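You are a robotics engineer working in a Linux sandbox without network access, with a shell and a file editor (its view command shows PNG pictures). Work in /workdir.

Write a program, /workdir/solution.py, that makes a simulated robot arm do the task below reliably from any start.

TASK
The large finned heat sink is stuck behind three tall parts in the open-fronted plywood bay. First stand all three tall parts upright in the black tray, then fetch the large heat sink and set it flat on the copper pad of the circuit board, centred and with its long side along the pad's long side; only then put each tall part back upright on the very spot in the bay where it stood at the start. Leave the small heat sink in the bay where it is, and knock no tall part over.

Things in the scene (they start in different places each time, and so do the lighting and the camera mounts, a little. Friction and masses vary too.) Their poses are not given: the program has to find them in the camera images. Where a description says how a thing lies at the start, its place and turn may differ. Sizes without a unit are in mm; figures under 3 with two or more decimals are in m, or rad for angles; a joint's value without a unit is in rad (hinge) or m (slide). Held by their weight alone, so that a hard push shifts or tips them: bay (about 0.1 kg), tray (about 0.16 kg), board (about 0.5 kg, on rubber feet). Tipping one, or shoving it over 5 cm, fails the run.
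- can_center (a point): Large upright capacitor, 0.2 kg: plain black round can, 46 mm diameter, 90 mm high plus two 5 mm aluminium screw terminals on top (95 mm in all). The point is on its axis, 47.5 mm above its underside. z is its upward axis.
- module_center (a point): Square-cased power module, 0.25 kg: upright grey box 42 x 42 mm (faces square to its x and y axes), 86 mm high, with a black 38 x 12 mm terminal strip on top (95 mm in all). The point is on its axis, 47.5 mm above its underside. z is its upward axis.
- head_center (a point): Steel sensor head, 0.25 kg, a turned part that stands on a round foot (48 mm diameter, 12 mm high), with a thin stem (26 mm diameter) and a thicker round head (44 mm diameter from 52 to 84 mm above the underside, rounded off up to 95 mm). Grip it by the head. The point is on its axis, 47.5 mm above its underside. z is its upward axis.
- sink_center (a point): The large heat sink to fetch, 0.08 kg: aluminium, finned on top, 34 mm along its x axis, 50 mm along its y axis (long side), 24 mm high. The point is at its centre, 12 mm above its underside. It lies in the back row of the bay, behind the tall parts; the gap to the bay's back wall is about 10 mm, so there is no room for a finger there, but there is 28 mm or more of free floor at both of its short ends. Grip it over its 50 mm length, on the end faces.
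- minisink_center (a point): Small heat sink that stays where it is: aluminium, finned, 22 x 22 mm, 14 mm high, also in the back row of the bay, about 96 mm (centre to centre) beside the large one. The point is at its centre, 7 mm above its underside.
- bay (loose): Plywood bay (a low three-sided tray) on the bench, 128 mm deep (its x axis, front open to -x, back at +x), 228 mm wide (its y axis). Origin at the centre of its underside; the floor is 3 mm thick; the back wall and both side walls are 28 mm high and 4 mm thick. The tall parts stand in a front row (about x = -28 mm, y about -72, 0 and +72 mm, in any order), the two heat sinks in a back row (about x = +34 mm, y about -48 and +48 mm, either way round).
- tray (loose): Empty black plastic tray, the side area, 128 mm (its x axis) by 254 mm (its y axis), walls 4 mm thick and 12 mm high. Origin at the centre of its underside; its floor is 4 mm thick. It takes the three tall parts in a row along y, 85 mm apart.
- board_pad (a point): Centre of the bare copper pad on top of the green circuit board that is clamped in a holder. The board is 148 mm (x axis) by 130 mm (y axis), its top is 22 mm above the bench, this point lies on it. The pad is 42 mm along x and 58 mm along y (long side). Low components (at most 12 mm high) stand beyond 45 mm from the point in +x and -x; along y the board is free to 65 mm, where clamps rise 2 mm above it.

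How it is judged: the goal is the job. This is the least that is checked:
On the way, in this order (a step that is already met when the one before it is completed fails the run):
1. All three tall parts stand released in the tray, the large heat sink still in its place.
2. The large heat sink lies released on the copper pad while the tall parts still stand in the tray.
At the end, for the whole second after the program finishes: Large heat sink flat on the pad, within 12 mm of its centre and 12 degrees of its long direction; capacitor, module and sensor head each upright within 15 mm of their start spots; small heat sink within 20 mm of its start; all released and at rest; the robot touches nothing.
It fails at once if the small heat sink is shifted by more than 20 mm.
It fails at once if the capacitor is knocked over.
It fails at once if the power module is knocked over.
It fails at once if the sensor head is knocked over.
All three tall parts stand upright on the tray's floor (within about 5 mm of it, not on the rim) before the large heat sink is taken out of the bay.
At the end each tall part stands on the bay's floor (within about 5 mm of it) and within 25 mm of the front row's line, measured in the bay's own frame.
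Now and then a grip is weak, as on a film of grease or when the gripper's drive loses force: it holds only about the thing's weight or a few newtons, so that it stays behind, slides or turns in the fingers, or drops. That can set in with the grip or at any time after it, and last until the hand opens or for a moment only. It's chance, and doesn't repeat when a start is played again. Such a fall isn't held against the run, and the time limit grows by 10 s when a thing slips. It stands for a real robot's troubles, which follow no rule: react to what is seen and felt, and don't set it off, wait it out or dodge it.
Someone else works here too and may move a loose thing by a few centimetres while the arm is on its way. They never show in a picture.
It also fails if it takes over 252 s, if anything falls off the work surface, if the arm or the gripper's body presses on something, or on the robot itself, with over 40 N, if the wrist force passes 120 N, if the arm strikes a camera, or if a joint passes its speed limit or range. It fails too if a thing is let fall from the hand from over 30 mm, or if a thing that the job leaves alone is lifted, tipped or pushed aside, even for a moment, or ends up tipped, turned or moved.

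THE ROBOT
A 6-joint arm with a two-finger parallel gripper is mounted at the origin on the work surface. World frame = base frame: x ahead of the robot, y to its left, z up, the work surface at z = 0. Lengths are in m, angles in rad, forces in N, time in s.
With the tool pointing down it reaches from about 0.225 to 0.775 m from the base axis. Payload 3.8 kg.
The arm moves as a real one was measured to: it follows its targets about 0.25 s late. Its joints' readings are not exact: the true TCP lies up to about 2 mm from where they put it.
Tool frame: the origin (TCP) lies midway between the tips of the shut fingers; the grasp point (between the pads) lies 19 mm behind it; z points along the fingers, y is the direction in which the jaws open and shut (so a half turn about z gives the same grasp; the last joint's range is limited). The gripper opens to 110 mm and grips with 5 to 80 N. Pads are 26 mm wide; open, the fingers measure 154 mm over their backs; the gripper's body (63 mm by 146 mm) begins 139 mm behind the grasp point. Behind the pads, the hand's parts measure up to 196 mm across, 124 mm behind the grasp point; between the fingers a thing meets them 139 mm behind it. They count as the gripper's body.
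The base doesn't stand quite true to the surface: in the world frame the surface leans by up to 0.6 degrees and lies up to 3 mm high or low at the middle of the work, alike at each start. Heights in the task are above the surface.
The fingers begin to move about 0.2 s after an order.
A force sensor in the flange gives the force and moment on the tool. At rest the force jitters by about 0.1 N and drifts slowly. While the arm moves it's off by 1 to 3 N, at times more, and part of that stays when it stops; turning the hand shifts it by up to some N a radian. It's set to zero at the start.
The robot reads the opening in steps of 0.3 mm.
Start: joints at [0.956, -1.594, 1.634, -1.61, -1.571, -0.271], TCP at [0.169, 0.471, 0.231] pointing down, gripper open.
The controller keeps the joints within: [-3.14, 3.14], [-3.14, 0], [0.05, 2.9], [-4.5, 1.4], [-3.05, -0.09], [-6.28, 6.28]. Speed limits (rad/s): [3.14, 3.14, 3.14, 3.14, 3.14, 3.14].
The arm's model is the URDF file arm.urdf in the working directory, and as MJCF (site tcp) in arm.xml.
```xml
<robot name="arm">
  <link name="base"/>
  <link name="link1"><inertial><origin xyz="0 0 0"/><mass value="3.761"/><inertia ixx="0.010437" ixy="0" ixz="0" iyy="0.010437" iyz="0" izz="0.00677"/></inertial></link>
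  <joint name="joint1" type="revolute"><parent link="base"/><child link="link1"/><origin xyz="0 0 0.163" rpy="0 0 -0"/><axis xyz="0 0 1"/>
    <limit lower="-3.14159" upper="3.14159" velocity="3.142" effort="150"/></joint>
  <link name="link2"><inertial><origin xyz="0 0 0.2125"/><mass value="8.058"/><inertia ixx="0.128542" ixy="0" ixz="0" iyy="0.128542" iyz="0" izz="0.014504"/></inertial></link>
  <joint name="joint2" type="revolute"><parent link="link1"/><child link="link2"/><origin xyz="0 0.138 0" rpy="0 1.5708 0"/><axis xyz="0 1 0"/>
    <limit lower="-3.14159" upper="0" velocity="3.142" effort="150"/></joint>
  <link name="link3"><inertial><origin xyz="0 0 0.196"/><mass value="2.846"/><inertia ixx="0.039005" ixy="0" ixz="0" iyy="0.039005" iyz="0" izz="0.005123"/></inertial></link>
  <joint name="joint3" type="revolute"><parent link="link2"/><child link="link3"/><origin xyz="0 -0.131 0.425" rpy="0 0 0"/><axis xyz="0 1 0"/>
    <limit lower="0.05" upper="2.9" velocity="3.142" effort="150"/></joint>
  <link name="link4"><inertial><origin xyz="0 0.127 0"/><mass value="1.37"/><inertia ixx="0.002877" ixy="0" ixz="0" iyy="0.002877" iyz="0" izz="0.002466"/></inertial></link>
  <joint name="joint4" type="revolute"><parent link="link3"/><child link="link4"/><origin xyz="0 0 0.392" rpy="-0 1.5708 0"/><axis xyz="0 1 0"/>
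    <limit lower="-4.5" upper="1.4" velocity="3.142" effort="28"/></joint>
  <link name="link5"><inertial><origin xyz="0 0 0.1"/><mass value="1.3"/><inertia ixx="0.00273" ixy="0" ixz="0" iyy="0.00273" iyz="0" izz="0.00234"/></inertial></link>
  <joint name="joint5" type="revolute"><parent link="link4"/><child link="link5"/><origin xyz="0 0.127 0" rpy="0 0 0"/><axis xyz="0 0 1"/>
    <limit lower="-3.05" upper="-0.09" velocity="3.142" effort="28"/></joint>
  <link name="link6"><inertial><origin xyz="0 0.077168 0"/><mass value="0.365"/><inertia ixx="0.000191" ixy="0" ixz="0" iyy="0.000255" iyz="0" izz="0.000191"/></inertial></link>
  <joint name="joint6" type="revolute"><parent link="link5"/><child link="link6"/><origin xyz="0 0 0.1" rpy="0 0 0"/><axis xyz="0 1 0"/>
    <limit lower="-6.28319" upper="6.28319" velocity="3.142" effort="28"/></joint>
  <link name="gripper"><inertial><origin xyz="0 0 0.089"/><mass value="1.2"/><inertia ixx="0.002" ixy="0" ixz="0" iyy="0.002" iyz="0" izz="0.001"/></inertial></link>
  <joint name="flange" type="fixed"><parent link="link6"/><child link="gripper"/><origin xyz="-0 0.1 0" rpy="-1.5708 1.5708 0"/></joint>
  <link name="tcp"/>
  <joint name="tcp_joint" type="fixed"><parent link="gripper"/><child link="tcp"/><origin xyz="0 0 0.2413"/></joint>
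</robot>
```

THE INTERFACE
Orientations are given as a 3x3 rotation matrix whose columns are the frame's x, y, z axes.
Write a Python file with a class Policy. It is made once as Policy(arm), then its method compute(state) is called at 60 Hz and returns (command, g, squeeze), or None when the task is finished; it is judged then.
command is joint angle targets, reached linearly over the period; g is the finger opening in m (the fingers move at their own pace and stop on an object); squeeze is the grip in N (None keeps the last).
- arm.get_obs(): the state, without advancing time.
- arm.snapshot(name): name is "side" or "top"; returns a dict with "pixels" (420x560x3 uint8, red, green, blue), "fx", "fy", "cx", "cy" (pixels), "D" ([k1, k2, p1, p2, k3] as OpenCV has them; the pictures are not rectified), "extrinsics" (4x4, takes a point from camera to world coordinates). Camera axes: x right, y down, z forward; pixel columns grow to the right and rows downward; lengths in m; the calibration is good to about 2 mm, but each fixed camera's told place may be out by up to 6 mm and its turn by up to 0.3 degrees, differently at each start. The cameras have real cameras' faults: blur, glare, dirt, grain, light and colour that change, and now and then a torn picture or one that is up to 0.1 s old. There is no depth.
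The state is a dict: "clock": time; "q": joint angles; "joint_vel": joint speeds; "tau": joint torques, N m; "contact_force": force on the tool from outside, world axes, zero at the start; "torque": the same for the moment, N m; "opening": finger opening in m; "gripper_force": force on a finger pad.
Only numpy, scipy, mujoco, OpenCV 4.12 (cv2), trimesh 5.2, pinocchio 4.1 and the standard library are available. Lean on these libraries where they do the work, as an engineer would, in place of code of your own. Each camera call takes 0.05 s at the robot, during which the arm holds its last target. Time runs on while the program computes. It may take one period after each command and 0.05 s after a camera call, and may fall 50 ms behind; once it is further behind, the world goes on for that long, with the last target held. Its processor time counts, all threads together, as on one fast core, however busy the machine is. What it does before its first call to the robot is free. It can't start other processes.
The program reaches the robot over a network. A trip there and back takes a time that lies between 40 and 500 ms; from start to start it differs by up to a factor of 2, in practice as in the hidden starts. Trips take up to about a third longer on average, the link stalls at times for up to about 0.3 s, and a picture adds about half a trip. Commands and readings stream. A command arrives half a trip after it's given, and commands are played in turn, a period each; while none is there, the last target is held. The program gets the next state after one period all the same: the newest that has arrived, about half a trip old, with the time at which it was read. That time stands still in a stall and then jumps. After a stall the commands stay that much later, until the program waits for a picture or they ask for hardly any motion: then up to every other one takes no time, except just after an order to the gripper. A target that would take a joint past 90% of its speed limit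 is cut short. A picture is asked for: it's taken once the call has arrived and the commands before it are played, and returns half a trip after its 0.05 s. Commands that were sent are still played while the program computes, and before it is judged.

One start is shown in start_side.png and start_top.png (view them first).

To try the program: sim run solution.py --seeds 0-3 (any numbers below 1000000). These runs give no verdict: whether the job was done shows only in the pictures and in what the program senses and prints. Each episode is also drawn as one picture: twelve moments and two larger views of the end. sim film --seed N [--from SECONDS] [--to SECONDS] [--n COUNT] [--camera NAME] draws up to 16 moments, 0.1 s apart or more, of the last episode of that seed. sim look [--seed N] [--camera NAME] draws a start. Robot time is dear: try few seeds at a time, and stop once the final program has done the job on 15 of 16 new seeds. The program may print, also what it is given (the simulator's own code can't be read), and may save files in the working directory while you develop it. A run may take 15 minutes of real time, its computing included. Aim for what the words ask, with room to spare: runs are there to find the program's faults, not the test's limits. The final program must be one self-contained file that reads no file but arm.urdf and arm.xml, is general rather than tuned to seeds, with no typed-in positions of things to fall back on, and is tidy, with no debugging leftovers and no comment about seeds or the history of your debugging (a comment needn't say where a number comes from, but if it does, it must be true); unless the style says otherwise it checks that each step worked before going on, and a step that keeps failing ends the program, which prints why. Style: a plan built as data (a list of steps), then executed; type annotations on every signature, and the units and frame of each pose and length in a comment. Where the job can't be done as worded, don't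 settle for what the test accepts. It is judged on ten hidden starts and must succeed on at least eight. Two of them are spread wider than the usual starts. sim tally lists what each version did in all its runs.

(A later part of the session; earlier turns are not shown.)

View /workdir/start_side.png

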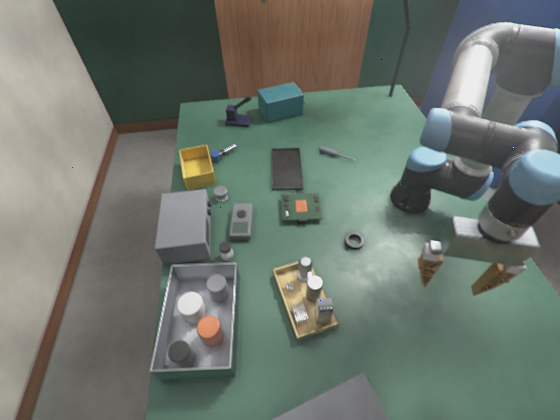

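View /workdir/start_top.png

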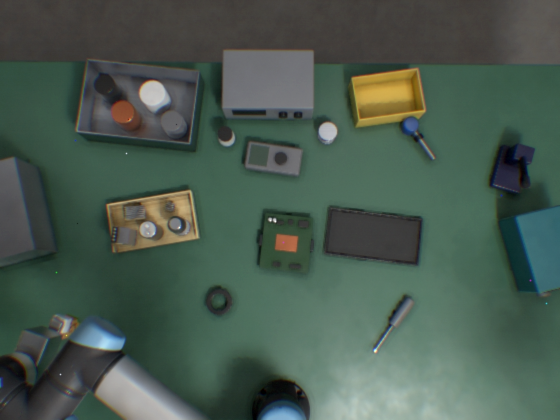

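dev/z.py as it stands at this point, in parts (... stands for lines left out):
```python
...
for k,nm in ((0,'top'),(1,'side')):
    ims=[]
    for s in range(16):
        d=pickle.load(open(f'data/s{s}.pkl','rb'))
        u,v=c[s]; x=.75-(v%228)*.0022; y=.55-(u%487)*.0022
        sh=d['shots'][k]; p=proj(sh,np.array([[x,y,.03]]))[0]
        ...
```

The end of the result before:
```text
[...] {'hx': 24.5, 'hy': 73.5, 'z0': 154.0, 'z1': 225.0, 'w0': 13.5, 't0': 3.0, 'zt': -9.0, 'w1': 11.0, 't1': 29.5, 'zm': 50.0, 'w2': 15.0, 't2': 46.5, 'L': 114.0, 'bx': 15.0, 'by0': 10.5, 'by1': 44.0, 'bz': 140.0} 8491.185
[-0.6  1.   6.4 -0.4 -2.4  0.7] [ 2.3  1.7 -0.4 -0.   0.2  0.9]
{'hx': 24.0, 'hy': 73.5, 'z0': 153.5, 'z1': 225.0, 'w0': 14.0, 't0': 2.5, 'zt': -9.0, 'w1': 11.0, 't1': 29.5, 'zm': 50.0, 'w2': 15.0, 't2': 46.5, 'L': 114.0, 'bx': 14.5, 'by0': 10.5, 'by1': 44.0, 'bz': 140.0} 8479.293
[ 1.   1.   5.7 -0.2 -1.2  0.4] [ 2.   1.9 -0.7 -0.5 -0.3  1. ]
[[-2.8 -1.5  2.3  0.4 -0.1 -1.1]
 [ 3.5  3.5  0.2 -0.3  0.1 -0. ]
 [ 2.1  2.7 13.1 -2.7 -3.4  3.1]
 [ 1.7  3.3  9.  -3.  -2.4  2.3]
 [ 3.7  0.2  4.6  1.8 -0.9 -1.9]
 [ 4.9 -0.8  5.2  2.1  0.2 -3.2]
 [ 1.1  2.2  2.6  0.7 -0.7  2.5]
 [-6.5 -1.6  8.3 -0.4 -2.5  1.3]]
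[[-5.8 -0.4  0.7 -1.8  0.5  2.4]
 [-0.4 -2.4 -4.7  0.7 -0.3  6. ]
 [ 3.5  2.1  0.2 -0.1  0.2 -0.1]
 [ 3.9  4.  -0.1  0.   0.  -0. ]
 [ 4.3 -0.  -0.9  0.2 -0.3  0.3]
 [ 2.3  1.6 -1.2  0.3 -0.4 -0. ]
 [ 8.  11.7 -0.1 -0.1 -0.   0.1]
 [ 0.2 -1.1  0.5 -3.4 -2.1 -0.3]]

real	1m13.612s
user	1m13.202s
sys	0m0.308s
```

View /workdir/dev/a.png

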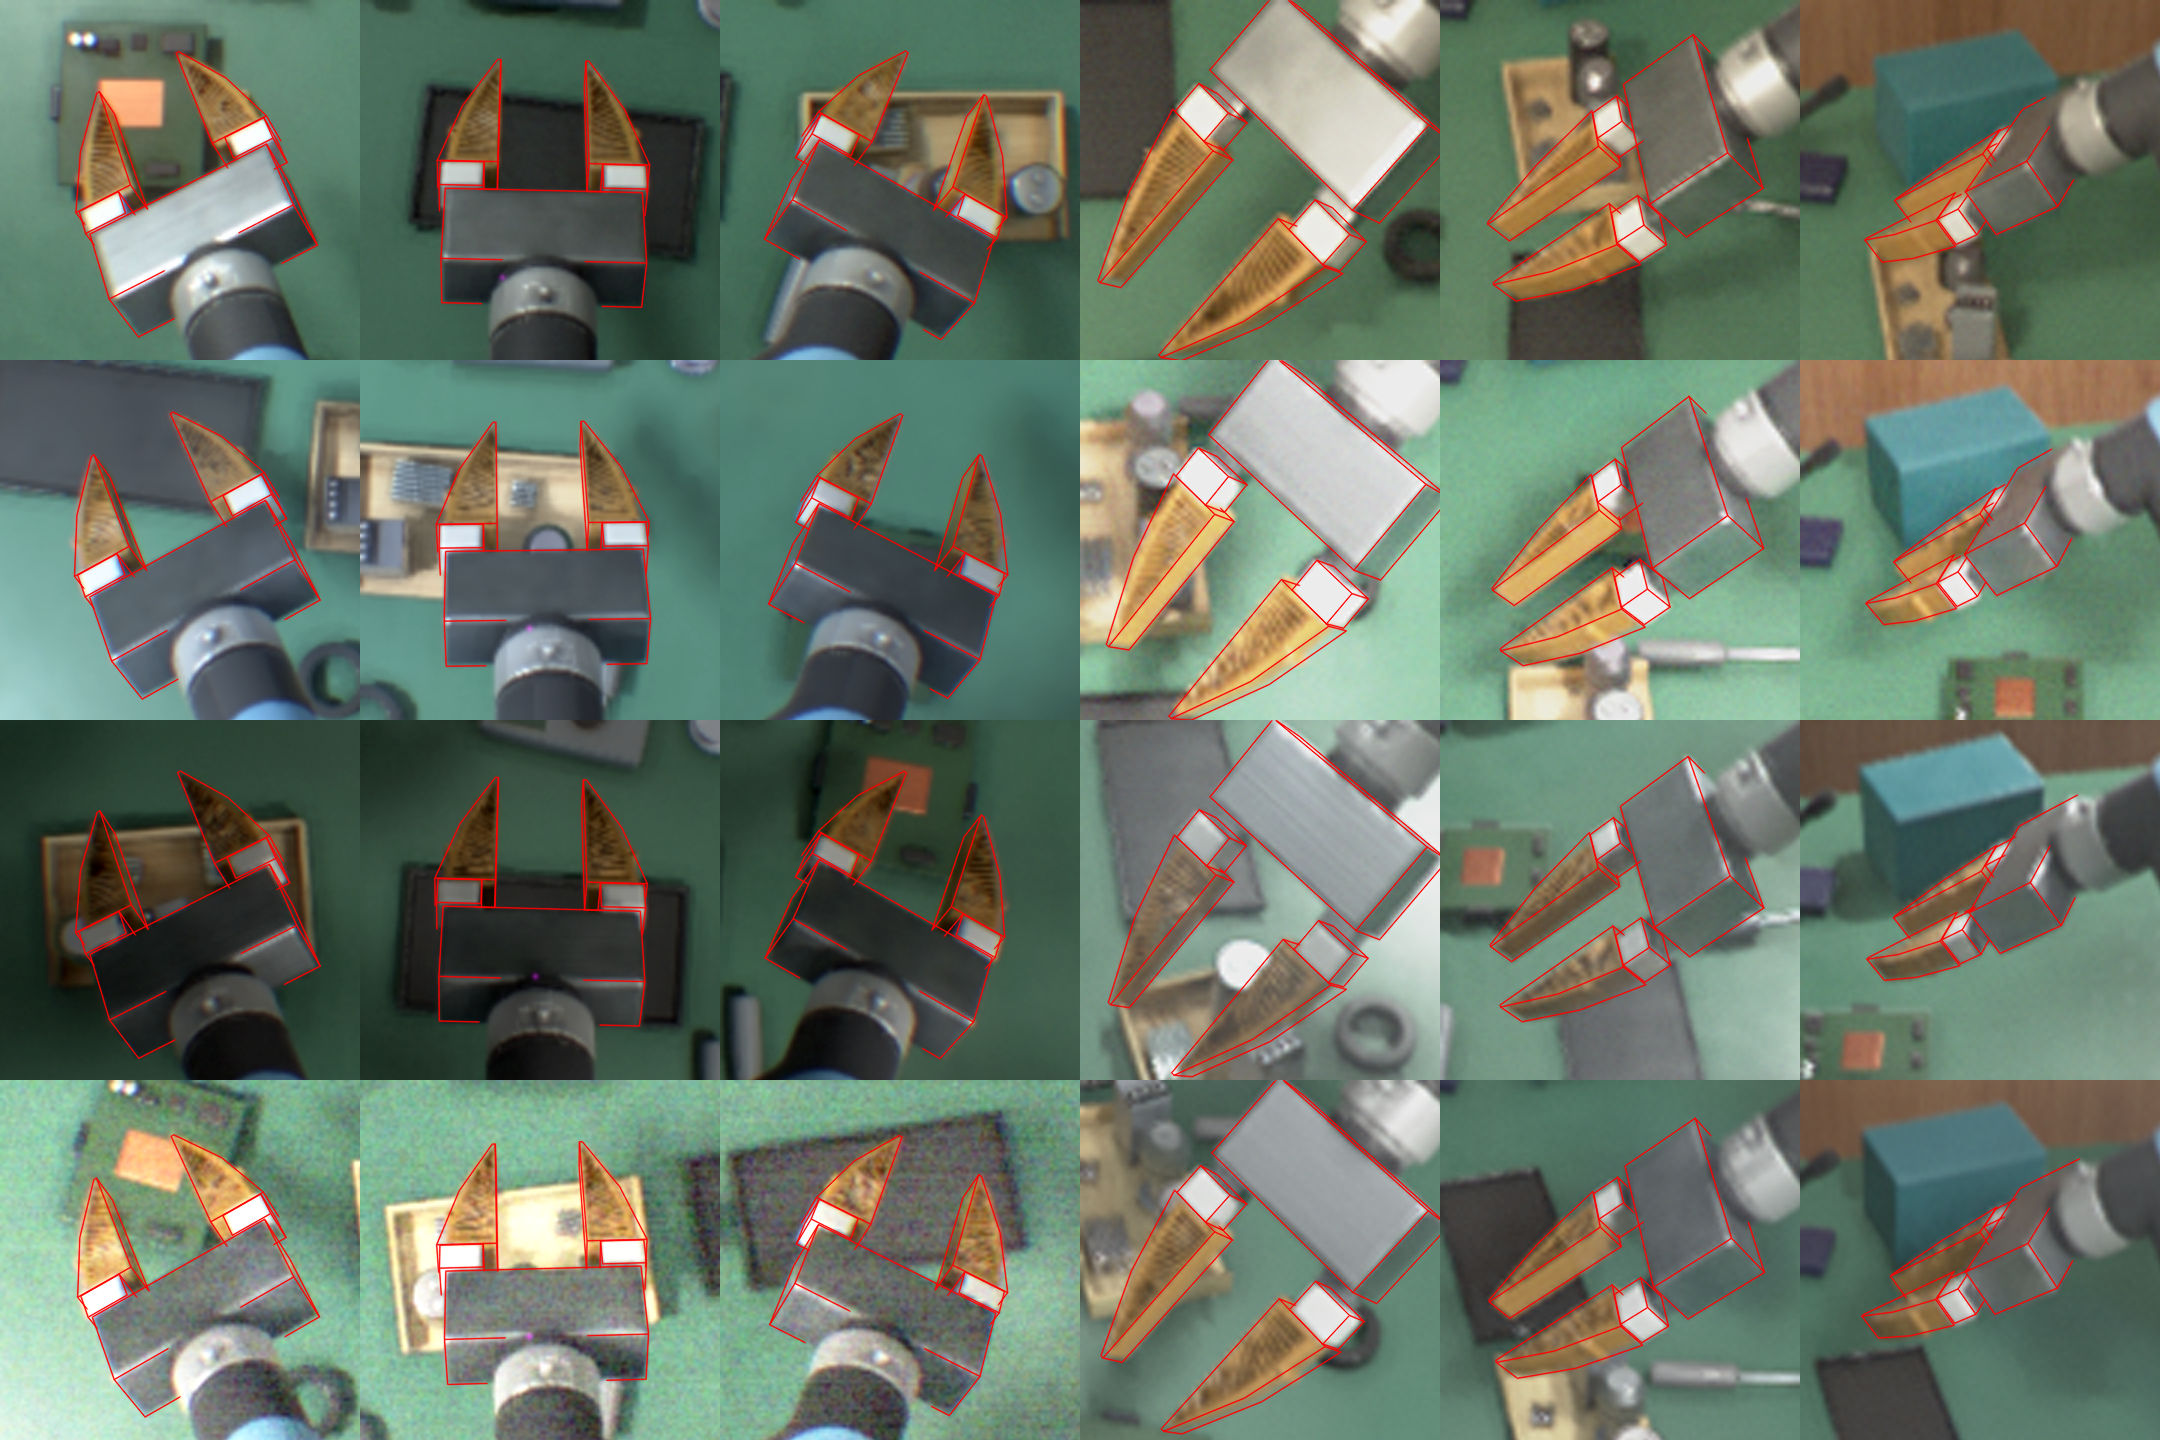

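```bash
cd /workdir; python - <<'E'
t=open('dev/p_vision.py').read()
a=t.index('def hand_shape'); b=t.index('# ------------------------------------------------------------------ pictures')
t=t[:a]+'''def hand_shape(opening: float) -> list[Solid]:
    """Gripper body, fingers and finger mounts in the tool frame, at a finger opening (m)."""
    gap = opening * 500  # mm from the tool axis to each pad
    profile = [(13, 0, 2), (13, 3, 2), (14, 29, -54), (15, 0, -118), (15, 45, -118)]  # mm
    solids = [box((-25, 25), (-73, 73), (-230, -158))]
    for side in (-1, 1):
        solids.append(Solid(np.array([(flip * x, side * (gap + y), z)
                                      for x, y, z in profile for flip in (-1, 1)]) / 1000))
        solids.append(box((-15, 15), (side * (gap + 10), side * (gap + 43)), (-144, -118)))
    return solids


WRIST = [lathe((45, -400), (45, -235))]  # tool frame


'''+t[b:]
t=t.replace('pixels = cv2.medianBlur(shot["pixels"], 1)','pixels = shot["pixels"]')
a=t.index('    def evidence(')
t=t[:a]+'''    def evidence(self, ends: Array) -> tuple[Array, Array]:
        """Edge strength (0..1) along line pieces (k, n, 2, 2; px), and their lengths (px)."""
        ends = ends.astype(np.float32)
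        run = ends[:, :, 1] - ends[:, :, 0]
        length = np.linalg.norm(run, axis=-1) + 1e-6
        across = 0.0
        for share in (1 / 6, 1 / 2, 5 / 6):
            spots = ends[:, :, 0] + np.float32(share) * run
            du, dv = (cv2.remap(slope, spots, None, cv2.INTER_LINEAR) for slope in self.slopes)
            across = across + du * run[..., 1:] - dv * run[..., :1]
        strength = np.linalg.norm(across, axis=-1) / (3 * length)
        return strength / (strength + 0.1), length


def calibrate(sightings: list[tuple[View, Array]]) -> tuple[Array, float]:
    """Correction of one camera's pose (3 m, 3 rad) that lays known world edge pieces (n, 2, 3; m)
    on the edges in its pictures, and the scatter (px) that is left."""
    spread = np.array([0.004] * 3 + [0.003] * 3)
    slides = np.stack(np.meshgrid(*[np.arange(-7.0, 7.1, 0.5)] * 2), -1).reshape(-1, 1, 1, 2)  # px
    total = 0.0
    for view, pieces in sightings:
        view.correct(np.zeros(6))
        total = total + np.prod(view.evidence(view.project(pieces) + slides), axis=0).sum(1)
    guesses = [view.project(pieces) + slides[np.argmax(total), 0] for view, pieces in sightings]
    correction, scatter = np.zeros(6), 0.0
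    for reach in (2.0, 1.5, 1.25):
        offsets = np.arange(-reach, reach + 0.01, 0.125)  # px
        matches = []
        for (view, pieces), ends in zip(sightings, guesses):
            run = ends[:, 1] - ends[:, 0]
            normal = run[:, ::-1] * [1, -1] / (np.linalg.norm(run, axis=1, keepdims=True) + 1e-9)
            strength, length = view.evidence(ends + offsets[:, None, None, None] * normal[:, None])
            peak = strength.argmax(0)
            weight = strength.max(0) * np.sqrt(length[0] / 4) * (peak > 0) * (peak < len(offsets) - 1)
            matches.append((ends.mean(1) + offsets[peak, None] * normal, normal, weight))

        def misses(scaled: Array) -> Array:
            rows = []
            for (view, pieces), (spot, normal, weight) in zip(sightings, matches):
                view.correct(scaled * spread)
                rows.append(((view.project(pieces.mean(1)) - spot) * normal).sum(1) * weight)
            return np.concatenate([*rows, 0.4 * scaled])

        result = least_squares(misses, correction / spread, loss="soft_l1", f_scale=0.3, max_nfev=20)
        correction, scatter = result.x * spread, float(np.std(misses(result.x)))
        guesses = [view.project(pieces) for view, pieces in sightings]
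    return correction, scatter


# ------------------------------------------------------------------ finding things

@dataclass
class Fit:
    pose: Array     # world pose of the thing's frame
    score: float    # mean edge strength along its visible outline, 0..1
    seen: float     # share of its outline that is in view, in the best camera


def grid(reach: float, step: float, swing: float, swing_step: float) -> Array:
    """All (dx m, dy m, turn rad) within reach (m) and swing (rad) of zero."""
    line = np.arange(-round(reach / step), round(reach / step) + 1) * step
    turns = np.arange(-round(swing / swing_step), round(swing / swing_step) + 1) * swing_step
    return np.array(list(itertools.product(line, line, turns)))


def match(name: str, pose: Array, views: Sequence[View], others: Sequence[Placed], steps: Array) -> Fit:
    """The best of the poses that the steps (k, 3; see grid) make of a thing's world pose."""
    total, weight, seen = np.zeros(len(steps)), 1e-6, 0.0
    cos, sin = np.cos(steps[:, 2, None, None]), np.sin(steps[:, 2, None, None])
    for view in views:
        pieces, share = view.outline(SHAPES[name], pose, others)
        if not len(pieces):
            continue
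        x, y, z = np.moveaxis(pieces - pose[:3, 3], -1, 0)
        moved = np.stack([cos * x - sin * y + steps[:, 0, None, None],
                          sin * x + cos * y + steps[:, 1, None, None], z + 0 * cos], -1) + pose[:3, 3]
        strength, length = view.evidence(view.project(moved))
        trust = length.mean(0) * view.trust
        total, weight, seen = total + strength @ trust, weight + trust.sum(), max(seen, share)
    best = int(np.argmax(total))
    return Fit(shifted(pose, steps[best]), float(total[best] / weight), seen)


def locate(name: str, pose: Array, views: Sequence[View], others: Sequence[Placed],
           reach: float, swing: float) -> Fit:
    """Fit a thing's outline within reach (m) and swing (rad) of a world pose, coarse to fine."""
    radius = RADIUS[name]
    if name in ("can", "head") and pose[2, 2] > 0.9:
        swing = 0.0
    for step in (0.003, 0.0015, 0.0005):
        fit = match(name, pose, views, others, grid(reach, step, swing, step / radius))
        pose, reach, swing = fit.pose, step * (1.5 if step > 0.002 else 1), min(swing, 1.5 * step / radius)
    return fit


def bench_height(x: float, y: float) -> float:
    """World z (m) of the work surface at world x, y (m); measured by touching it with the fingertips."""
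    return 0.0015 + 0.0025 * (x - 0.36) + 0.0035 * y


def on_bench(x: float, y: float, yaw: float, lift: float = 0.0) -> Array:
    """Upright world pose at x, y (m), turned by yaw (rad), lift (m) above the work surface."""
    return frame([x, y, bench_height(x, y) + lift], turn("z", yaw))


def blobs(view: View, mix: Sequence[float], size: tuple[float, float], lift: float) -> list[Array]:
    """World poses, best first, of rectangles of size (x m, y m), lift (m) above the work surface, that
    stand out on all four sides in a mix of the colour channels (brightness, redness, yellowness)."""
    cell = 0.004  # m
    x, y = np.meshgrid(np.arange(0.14, 0.86, cell), np.arange(-0.72, 0.72, cell), indexing="ij")
    spots = view.project(np.stack([x, y, np.full_like(x, lift)], -1)).astype(np.float32)
    plan = cv2.remap(view.colour @ np.float32(mix), spots, None, cv2.INTER_LINEAR, borderMode=cv2.BORDER_REPLICATE)
    half = np.array(size) / 2
    cells = np.arange(-42, 43) * cell
    u, v = np.meshgrid(cells, cells, indexing="ij")
    yaws, contrasts = np.radians(np.arange(-42, 43, 6)), []
    for yaw in yaws:
        a, b = u * np.cos(yaw) + v * np.sin(yaw), v * np.cos(yaw) - u * np.sin(yaw)
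        sides = []
        for out, along in ((a - half[0], abs(b) - half[1]), (-a - half[0], abs(b) - half[1]),
                           (b - half[1], abs(a) - half[0]), (-b - half[1], abs(a) - half[0])):
            inner, outer = ((along < 0) & (side * out > 0) & (side * out < 0.014) for side in (-1, 1))
            sides.append(cv2.filter2D(plan, -1, np.float32(inner / inner.sum() - outer / outer.sum())))
        contrasts.append(np.min(sides, 0) + np.mean(sides, 0))
    best, turned = np.max(contrasts, 0), np.argmax(contrasts, 0)
    best[(np.hypot(x, y) > REACH[1]) | (np.hypot(x, y) < REACH[0]) | (x > 0.72)] = -np.inf
    poses = []
    for _ in range(3):
        at = np.unravel_index(np.argmax(best), best.shape)
        poses.append(on_bench(x[at], y[at], yaws[turned[at]]))
        best[np.hypot(x - x[at], y - y[at]) < 0.1] = -np.inf
    return poses


def placed(poses: dict[str, Array], but: str = "") -> list[Placed]:
    """The things with these world poses as occluders, leaving one out."""
    return [(SHAPES[name], pose) for name, pose in poses.items() if name != but]


def find_things(top: View, side: View, arm: Sequence[Placed]) -> dict[str, Fit]:
    """Find every thing in the start layout, with no prior knowledge of where the stations are."""
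    fits: dict[str, Fit] = {}
    for name, mix, size, lift in (("bay", (0, 1, 1), (0.128, 0.228), 0.02),
                                  ("board", (0, 1, 0.3), (0.042, 0.058), 0.022),
                                  ("tray", (-0.5, 1, 0), (0.128, 0.254), 0.01)):
        free = [pose for pose in blobs(top, mix, size, lift)
                if all(np.linalg.norm(pose[:2, 3] - fit.pose[:2, 3]) > 0.12 for fit in fits.values())]
        fits[name] = locate(name, free[0], [top], arm, 0.009, 0.09)
    bay = fits["bay"].pose
    floor = FLOOR["bay"]

    row = [bay @ frame([-0.028, y, floor]) for y in (-0.072, 0.0, 0.072)]
    options = {(name, i): locate(name, spot, [top, side], [*arm, (SHAPES["bay"], bay)] +
                                 [(SHAPES["can"], other) for other in row if other is not spot], 0.012, 0.6)
               for name in TALL for i, spot in enumerate(row)}
    order = max(itertools.permutations(TALL), key=lambda names: sum(options[n, i].score for i, n in enumerate(names)))
    fits.update({name: options[name, i] for i, name in enumerate(order)})
    global DBG; DBG=sorted(sum(options[n, i].score for i, n in enumerate(names)) for names in itertools.permutations(TALL))[::-1][:2]

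    others = [*arm, *placed({name: fit.pose for name, fit in fits.items()})]
    pairs = [{"sink": locate("sink", bay @ frame([0.034, y, floor]), [top, side], others, 0.012, 0.15),
              "minisink": locate("minisink", bay @ frame([0.034, -y, floor]), [top, side], others, 0.012, 0.8)}
             for y in (-0.048, 0.048)]
    fits.update(max(pairs, key=lambda pair: pair["sink"].score))
    DBG+=sorted(p['sink'].score for p in pairs)
    return fits
'''
t=t.replace('TALL = ("can", "module", "head")','''TALL = ("can", "module", "head")
RADIUS = {"can": 0.023, "module": 0.03, "head": 0.024, "sink": 0.03, "minisink": 0.016,
          "bay": 0.13, "tray": 0.14, "board": 0.08}  # m, about the thing's own z axis
FLOOR = {"bay": 0.003, "tray": 0.004, "board": 0.022}  # m above the work surface
REACH = (0.225, 0.775)  # m from the base axis''')
t=t.replace('''        self.told = np''','''        self.trust = 1.0 if shot["fx"]>400 else 0.6
        self.told = np''')
open('dev/p_vision.py','w').write(t)
E
cat > dev/t1.py <<'E'
import sys,time; sys.path.insert(0,'dev')
import p_vision
from p_vision import *
import pickle
from exp1 import fk
from fith import load,draw
S=hand_shape(.07); CC={}
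for s in range(2,10):
    cs=[]
    for V in load(s):
        t=time.time(); c,sc=calibrate([(v,v.outline(S,T,[(WRIST,T)])[0]) for v,T,o in V]); cs.append(c)
        v=V[0][0]; v.correct(c*0); p=np.array([[.5,y,.05] for y in (-.35,0,.35)]); a=v.project(p); v.correct(c)
        print(s,(c*1e3).round(1),round(sc,2),(v.project(p)-a).round(1).ravel(),round(time.time()-t,2))
    CC[s]=cs
print(np.mean(list(CC.values()),0).round(4))
A=[];B=[]
for s in range(16):
    d=pickle.load(open(f'data/s{s}.pkl','rb')); cs=CC.get(s,np.zeros((2,6)))
    t=time.time(); top,side=View(d['shots'][0],cs[0]),View(d['shots'][1],cs[1])
    if s not in CC: side.trust=0
    f=find_things(top,side,[]); P={n:x.pose for n,x in f.items()}
    print(s,round(time.time()-t,1),np.round(p_vision.DBG,2),{n:round(x.score,2) for n,x in f.items()})
    print('    ',{n:((np.linalg.inv(P['bay'])@P[n])[:2,3]*1e3).round().tolist()+[round(np.degrees(yaw_of(np.linalg.inv(P['bay'])@P[n])))] for n in (*TALL,'sink','minisink')})
    for v,L in((top,A),(side,B)):
        pcs=np.concatenate([v.outline(SHAPES[n],P[n],placed(P,n))[0] for n in P])
        L.append(np.hstack([draw(v,pcs,P[n][:3,3]+[0,0,.03],100,4)[50*(v is top):400-50*(v is top),(w:=(80 if n=='board' else 0)):400-w] for n in ('bay','tray','board')]))
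cv2.imwrite('dev/a.png',np.vstack([np.hstack(A[i:i+2]) for i in range(0,16,2)]))
cv2.imwrite('dev/b.png',np.vstack([np.hstack(B[i:i+2]) for i in range(2,10,2)]))
E
OMP_NUM_THREADS=1 python dev/t1.py
```

View /workdir/dev/a.png

View /workdir/dev/b.png

```text
2 [10.2 -9.8  2.8  7.  12.7  0.7] 0.4 [ 0.2 -2.9  0.1 -2.8  0.4 -2.8] 0.14
2 [ 0.3 -1.7  5.8  0.2  9.3 -0.9] 0.27 [-2.   1.5 -2.4  1.6 -2.9  1.7] 0.14
3 [13.6  0.4  1.2  2.2 10.8  0.4] 0.37 [ 1.5 -0.6  1.4 -0.6  1.4 -0.6] 0.12
3 [ 4.4 -5.   6.   9.4  7.6  2.4] 0.28 [ 0.  -1.1 -0.2 -0.7 -0.6 -0.5] 0.13
4 [-24.3  -2.4   8.1   1.2 -23.2   4.3] 0.44 [-1.   4.4  0.   3.8  1.1  3.3] 0.13
4 [ 2.4  2.7 11.6  3.9 -0.8 -2.4] 0.29 [-0.   0.3  0.1  0.1  0.1 -0.7] 0.13
5 [ 3.6 -1.   8.5  0.1  1.5  3. ] 0.35 [-0.9  1.4 -0.2  1.   0.6  0.6] 0.09
5 [ 2.9  2.3  3.8  0.9  2.3 -0.9] 0.26 [-0.1  0.1 -0.1 -0.1 -0.1 -0.5] 0.09
6 [-22.9  -0.1   2.6   2.1 -20.8  -2.8] 0.43 [0.4 2.2 0.8 2.6 1.4 3. ] 0.1
6 [ 3.7 -2.6  9.3  6.4  1.1 -0.6] 0.28 [ 0.4 -0.1  0.5  0.1  0.5 -0.1] 0.1
7 [13.9  1.4  2.1  0.4  9.4 -3.4] 0.36 [ 0.5 -0.1  0.5  0.4  0.5  0.8] 0.12
7 [ 1.2 -2.9  1.4  2.9  1.7 -2.3] 0.27 [-0.7 -0.2 -0.6 -0.  -0.4  0.2] 0.1
8 [-29.1   1.9   2.4   0.4 -23.7   3.7] 0.45 [0.5 2.4 1.1 1.9 1.7 1.5] 0.1
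8 [ 6.1  4.2 14.4 12.7 -0.5 -1.3] 0.27 [ 0.6 -2.4  0.7 -2.6  0.7 -3.9] 0.12
9 [ 5.3 -2.1  5.6 -0.1  9.   1.1] 0.36 [-1.3 -2.4 -0.9 -2.6 -0.4 -2.7] 0.11
9 [ 3.3 -0.8 10.4  0.1  1.  -4.3] 0.25 [-0.6  1.9 -0.3  1.9 -0.1  1.6] 0.12
[[-0.0037 -0.0015  0.0041  0.0017 -0.003   0.0009]
 [ 0.003  -0.0005  0.0078  0.0046  0.0027 -0.0013]]
0 1.2 [1.56 1.5  0.37 0.59] {'bay': 0.6, 'board': 0.48, 'tray': 0.6, 'can': 0.56, 'head': 0.61, 'module': 0.39, 'sink': 0.59, 'minisink': 0.55}
     {'can': [-31.0, -66.0, 0], 'module': [-30.0, 79.0, -16], 'head': [-28.0, 2.0, 0], 'sink': [35.0, -41.0, 1], 'minisink': [34.0, 52.0, 13]}
1 1.3 [1.57 1.46 0.36 0.56] {'bay': 0.63, 'board': 0.51, 'tray': 0.64, 'can': 0.49, 'module': 0.52, 'head': 0.56, 'sink': 0.56, 'minisink': 0.57}
     {'can': [-25.0, -76.0, 0], 'module': [-30.0, -1.0, 8], 'head': [-27.0, 72.0, 0], 'sink': [35.0, 45.0, -3], 'minisink': [36.0, -52.0, 0]}
2 1.5 [1.79 1.68 0.4  0.57] {'bay': 0.68, 'board': 0.57, 'tray': 0.71, 'head': 0.59, 'can': 0.61, 'module': 0.59, 'sink': 0.57, 'minisink': 0.6}
     {'can': [-27.0, 1.0, 0], 'module': [-28.0, 74.0, -5], 'head': [-27.0, -71.0, 0], 'sink': [34.0, -47.0, -4], 'minisink': [32.0, 52.0, 13]}
3 1.6 [1.74 1.67 0.39 0.54] {'bay': 0.69, 'board': 0.61, 'tray': 0.66, 'can': 0.63, 'head': 0.57, 'module': 0.54, 'sink': 0.54, 'minisink': 0.53}
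     {'can': [-28.0, -65.0, 0], 'module': [-24.0, 73.0, -15], 'head': [-27.0, 3.0, 0], 'sink': [35.0, 51.0, 2], 'minisink': [34.0, -47.0, 13]}
4 1.6 [1.63 1.52 0.38 0.52] {'bay': 0.64, 'board': 0.48, 'tray': 0.67, 'can': 0.55, 'head': 0.56, 'module': 0.51, 'sink': 0.52, 'minisink': 0.5}
     {'can': [-30.0, -69.0, 0], 'module': [-28.0, 74.0, 5], 'head': [-28.0, -3.0, 0], 'sink': [35.0, 47.0, 1], 'minisink': [33.0, -48.0, 9]}
5 1.6 [1.68 1.56 0.32 0.51] {'bay': 0.61, 'board': 0.48, 'tray': 0.61, 'head': 0.59, 'can': 0.58, 'module': 0.51, 'sink': 0.51, 'minisink': 0.48}
     {'can': [-29.0, 5.0, 0], 'module': [-31.0, 79.0, 1], 'head': [-27.0, -66.0, 0], 'sink': [34.0, 49.0, -5], 'minisink': [32.0, -43.0, 2]}
6 1.6 [1.71 1.62 0.44 0.61] {'bay': 0.66, 'board': 0.54, 'tray': 0.72, 'module': 0.54, 'head': 0.59, 'can': 0.57, 'sink': 0.61, 'minisink': 0.57}
     {'can': [-32.0, 74.0, 0], 'module': [-28.0, -72.0, -14], 'head': [-28.0, -1.0, 0], 'sink': [33.0, 47.0, 1], 'minisink': [36.0, -50.0, -2]}
7 1.6 [1.73 1.63 0.43 0.59] {'bay': 0.67, 'board': 0.58, 'tray': 0.64, 'module': 0.53, 'head': 0.61, 'can': 0.59, 'sink': 0.59, 'minisink': 0.55}
     {'can': [-28.0, 79.0, 0], 'module': [-28.0, -66.0, -11], 'head': [-24.0, 6.0, 0], 'sink': [36.0, 54.0, 1], 'minisink': [36.0, -40.0, -18]}
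8 1.6 [1.72 1.59 0.4  0.65] {'bay': 0.71, 'board': 0.61, 'tray': 0.7, 'can': 0.61, 'module': 0.5, 'head': 0.6, 'sink': 0.65, 'minisink': 0.59}
     {'can': [-33.0, -71.0, 0], 'module': [-31.0, -2.0, 9], 'head': [-34.0, 71.0, 0], 'sink': [32.0, -51.0, -1], 'minisink': [33.0, 46.0, -11]}
9 1.5 [1.61 1.5  0.34 0.47] {'bay': 0.56, 'board': 0.53, 'tray': 0.62, 'module': 0.48, 'head': 0.56, 'can': 0.57, 'sink': 0.47, 'minisink': 0.46}
     {'can': [-24.0, 79.0, 0], 'module': [-26.0, -66.0, 10], 'head': [-30.0, 5.0, 0], 'sink': [35.0, 50.0, -1], 'minisink': [33.0, -44.0, -21]}
10 1.5 [1.67 1.64 0.29 0.55] {'bay': 0.6, 'board': 0.54, 'tray': 0.64, 'head': 0.62, 'module': 0.54, 'can': 0.51, 'sink': 0.55, 'minisink': 0.53}
     {'can': [-25.0, 73.0, 0], 'module': [-26.0, -1.0, -10], 'head': [-28.0, -68.0, 0], 'sink': [34.0, -45.0, 0], 'minisink': [33.0, 49.0, 7]}
11 1.4 [1.22 1.18 0.3  0.4 ] {'bay': 0.53, 'board': 0.41, 'tray': 0.49, 'module': 0.38, 'can': 0.4, 'head': 0.45, 'sink': 0.4, 'minisink': 0.41}
     {'can': [-29.0, -4.0, 0], 'module': [-27.0, -75.0, 8], 'head': [-30.0, 67.0, 0], 'sink': [34.0, 41.0, -6], 'minisink': [33.0, -51.0, 20]}
12 1.2 [1.56 1.48 0.37 0.52] {'bay': 0.62, 'board': 0.52, 'tray': 0.62, 'can': 0.55, 'module': 0.45, 'head': 0.56, 'sink': 0.52, 'minisink': 0.41}
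     {'can': [-30.0, -77.0, 0], 'module': [-26.0, -8.0, 5], 'head': [-27.0, 70.0, 0], 'sink': [35.0, 47.0, 0], 'minisink': [35.0, -51.0, -21]}
13 1.3 [1.78 1.68 0.37 0.55] {'bay': 0.63, 'board': 0.5, 'tray': 0.65, 'can': 0.61, 'module': 0.53, 'head': 0.64, 'sink': 0.55, 'minisink': 0.56}
     {'can': [-29.0, -69.0, 0], 'module': [-32.0, 5.0, -10], 'head': [-27.0, 76.0, 0], 'sink': [32.0, -46.0, -5], 'minisink': [33.0, 50.0, 2]}
14 1.2 [1.72 1.67 0.38 0.66] {'bay': 0.65, 'board': 0.51, 'tray': 0.6, 'head': 0.62, 'module': 0.57, 'can': 0.54, 'sink': 0.66, 'minisink': 0.61}
     {'can': [-28.0, 75.0, 0], 'module': [-23.0, -2.0, 15], 'head': [-27.0, -68.0, 0], 'sink': [37.0, -46.0, 3], 'minisink': [36.0, 54.0, 30]}
15 1.2 [1.74 1.67 0.39 0.58] {'bay': 0.67, 'board': 0.57, 'tray': 0.64, 'head': 0.64, 'can': 0.57, 'module': 0.54, 'sink': 0.58, 'minisink': 0.49}
     {'can': [-28.0, -2.0, 0], 'module': [-25.0, 67.0, -9], 'head': [-24.0, -75.0, 0], 'sink': [36.0, -52.0, -1], 'minisink': [36.0, 45.0, -9]}
```

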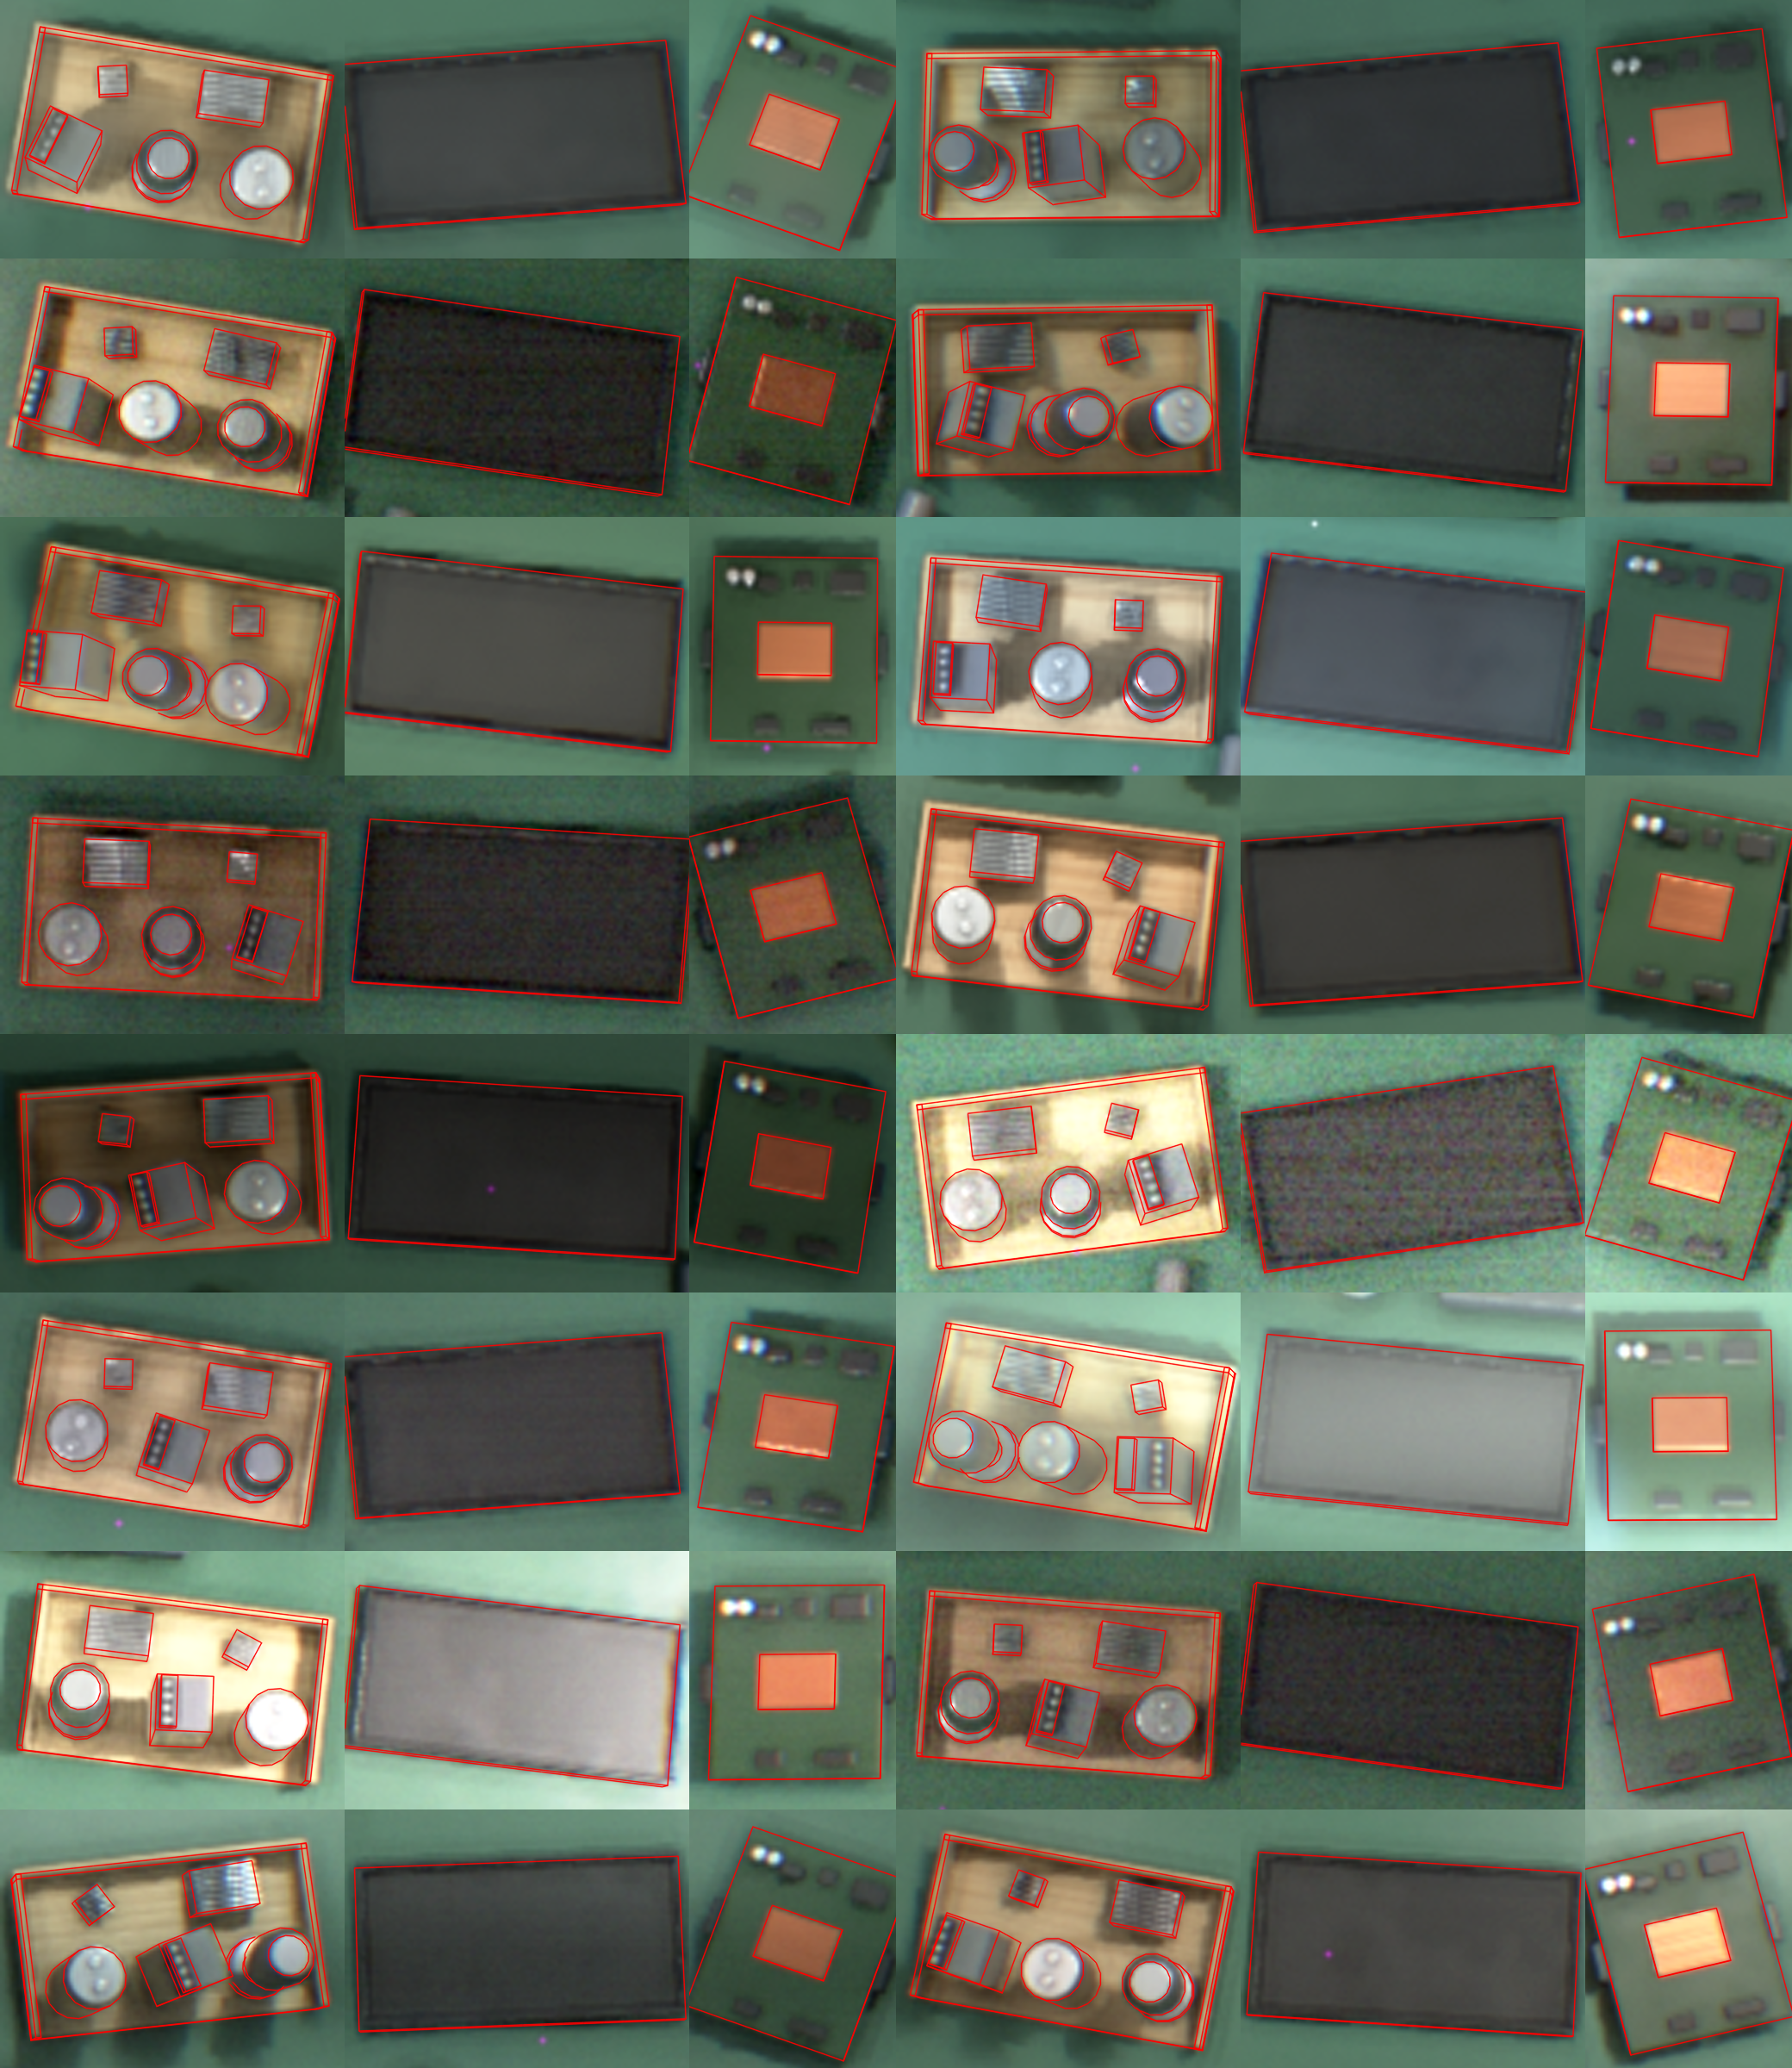

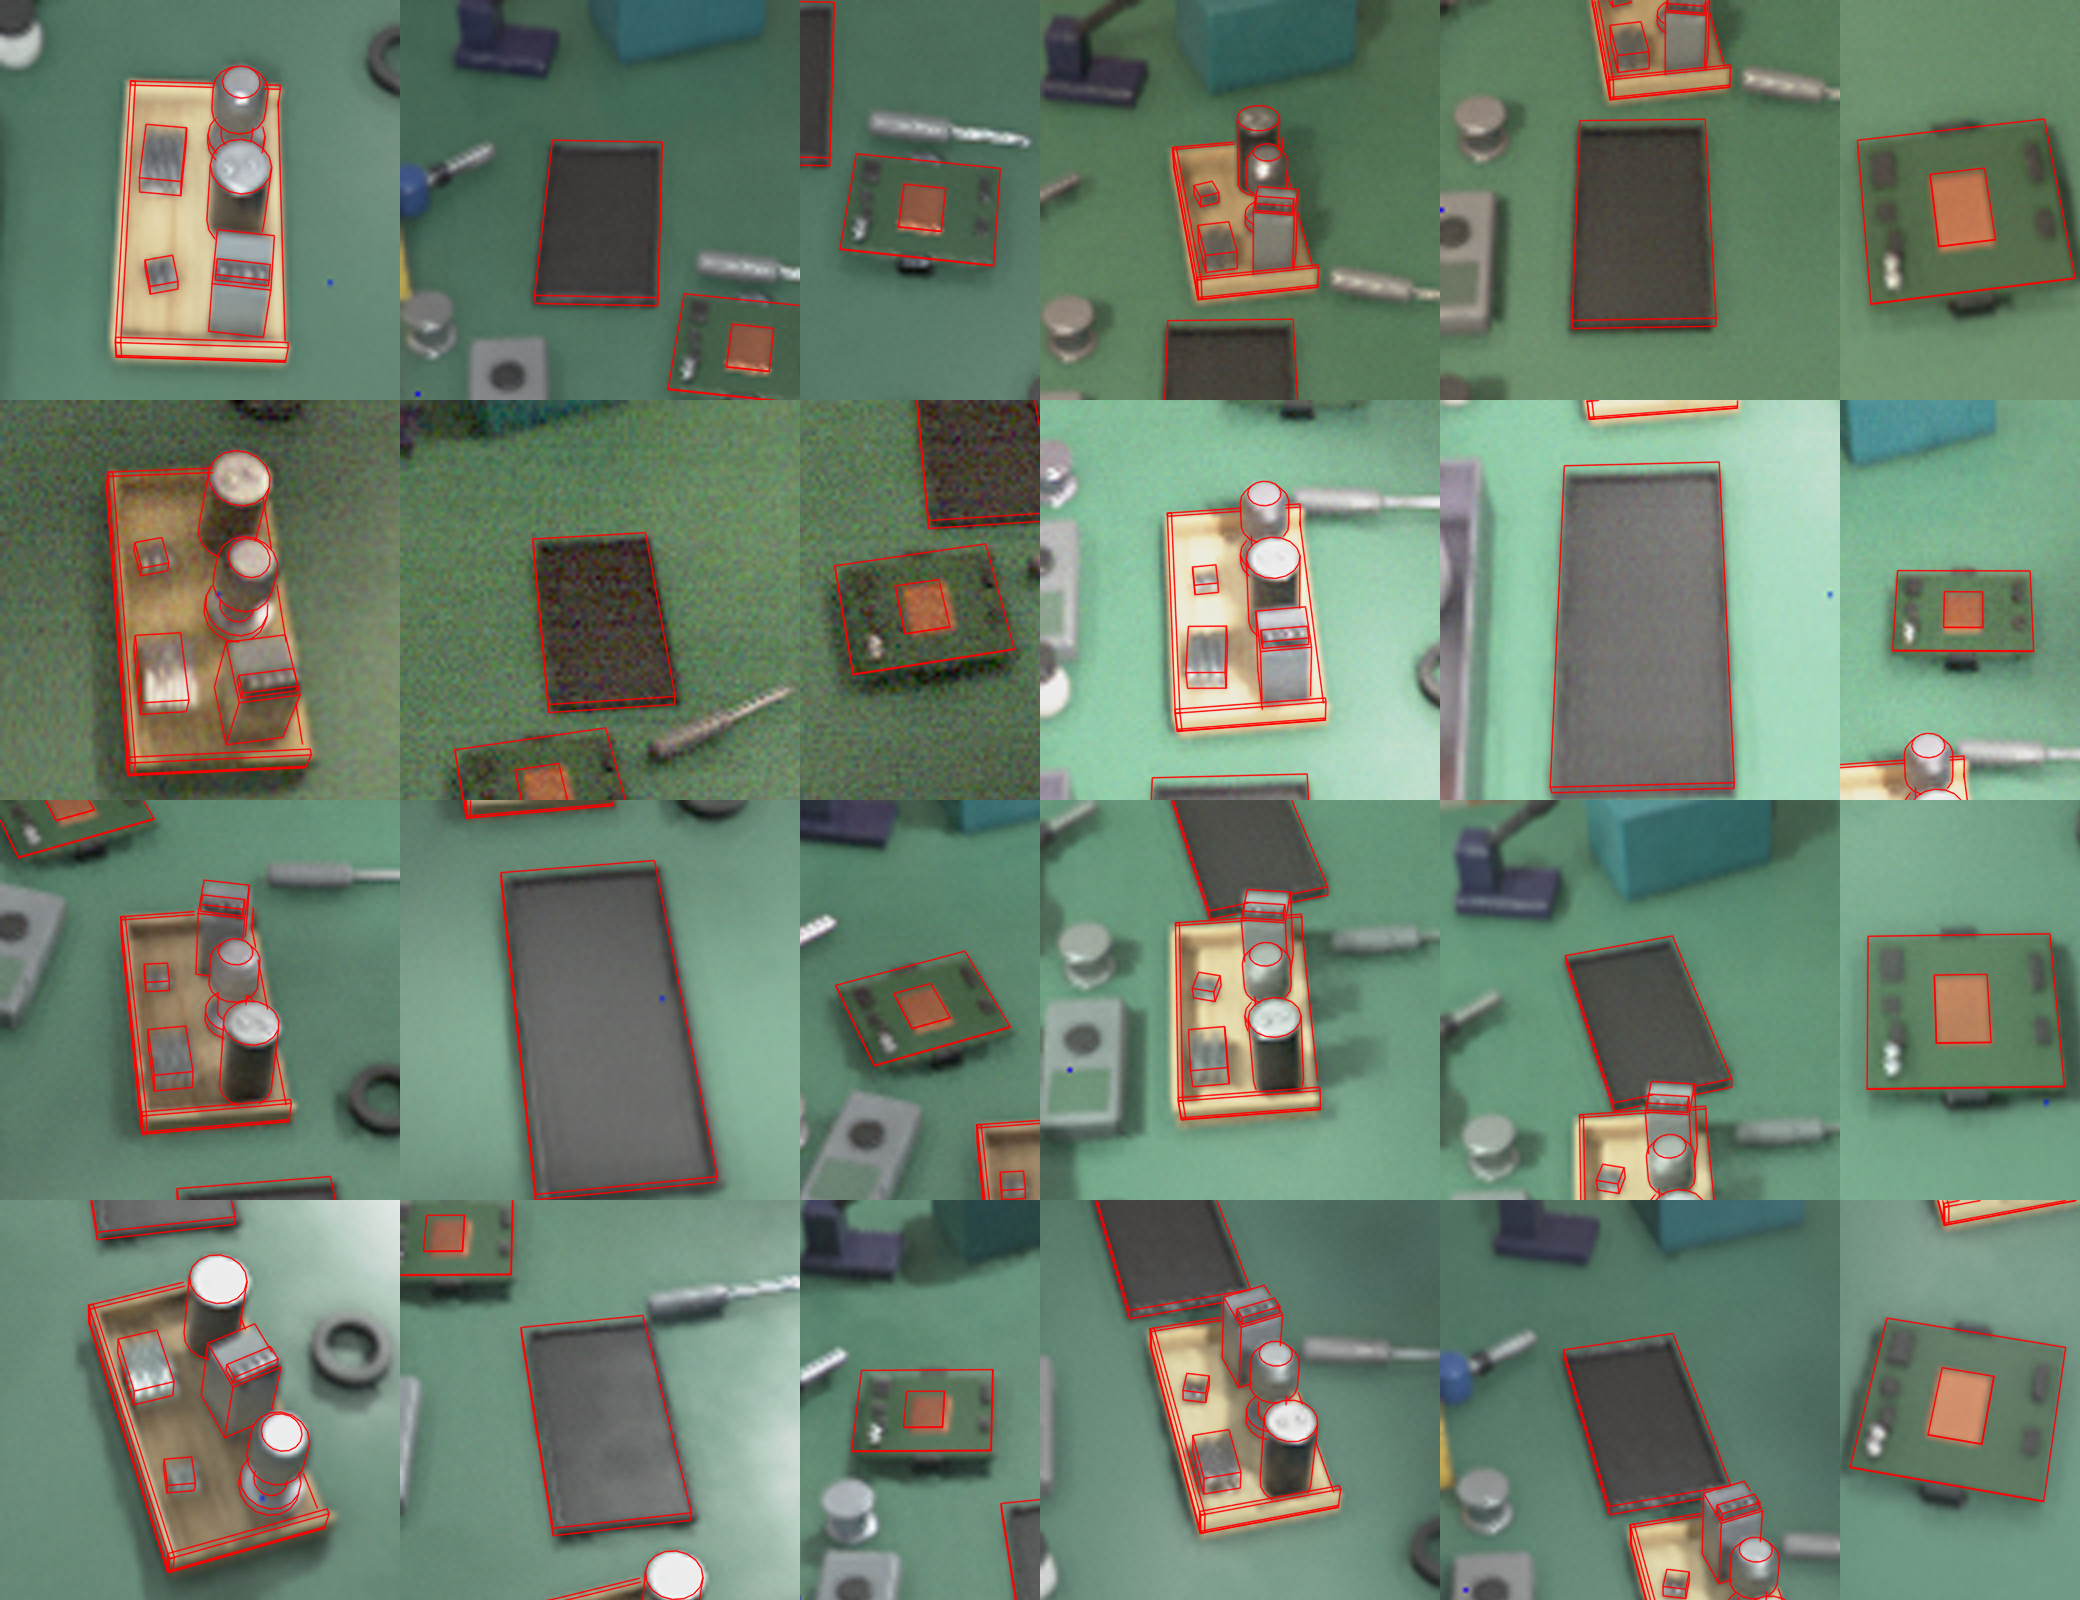

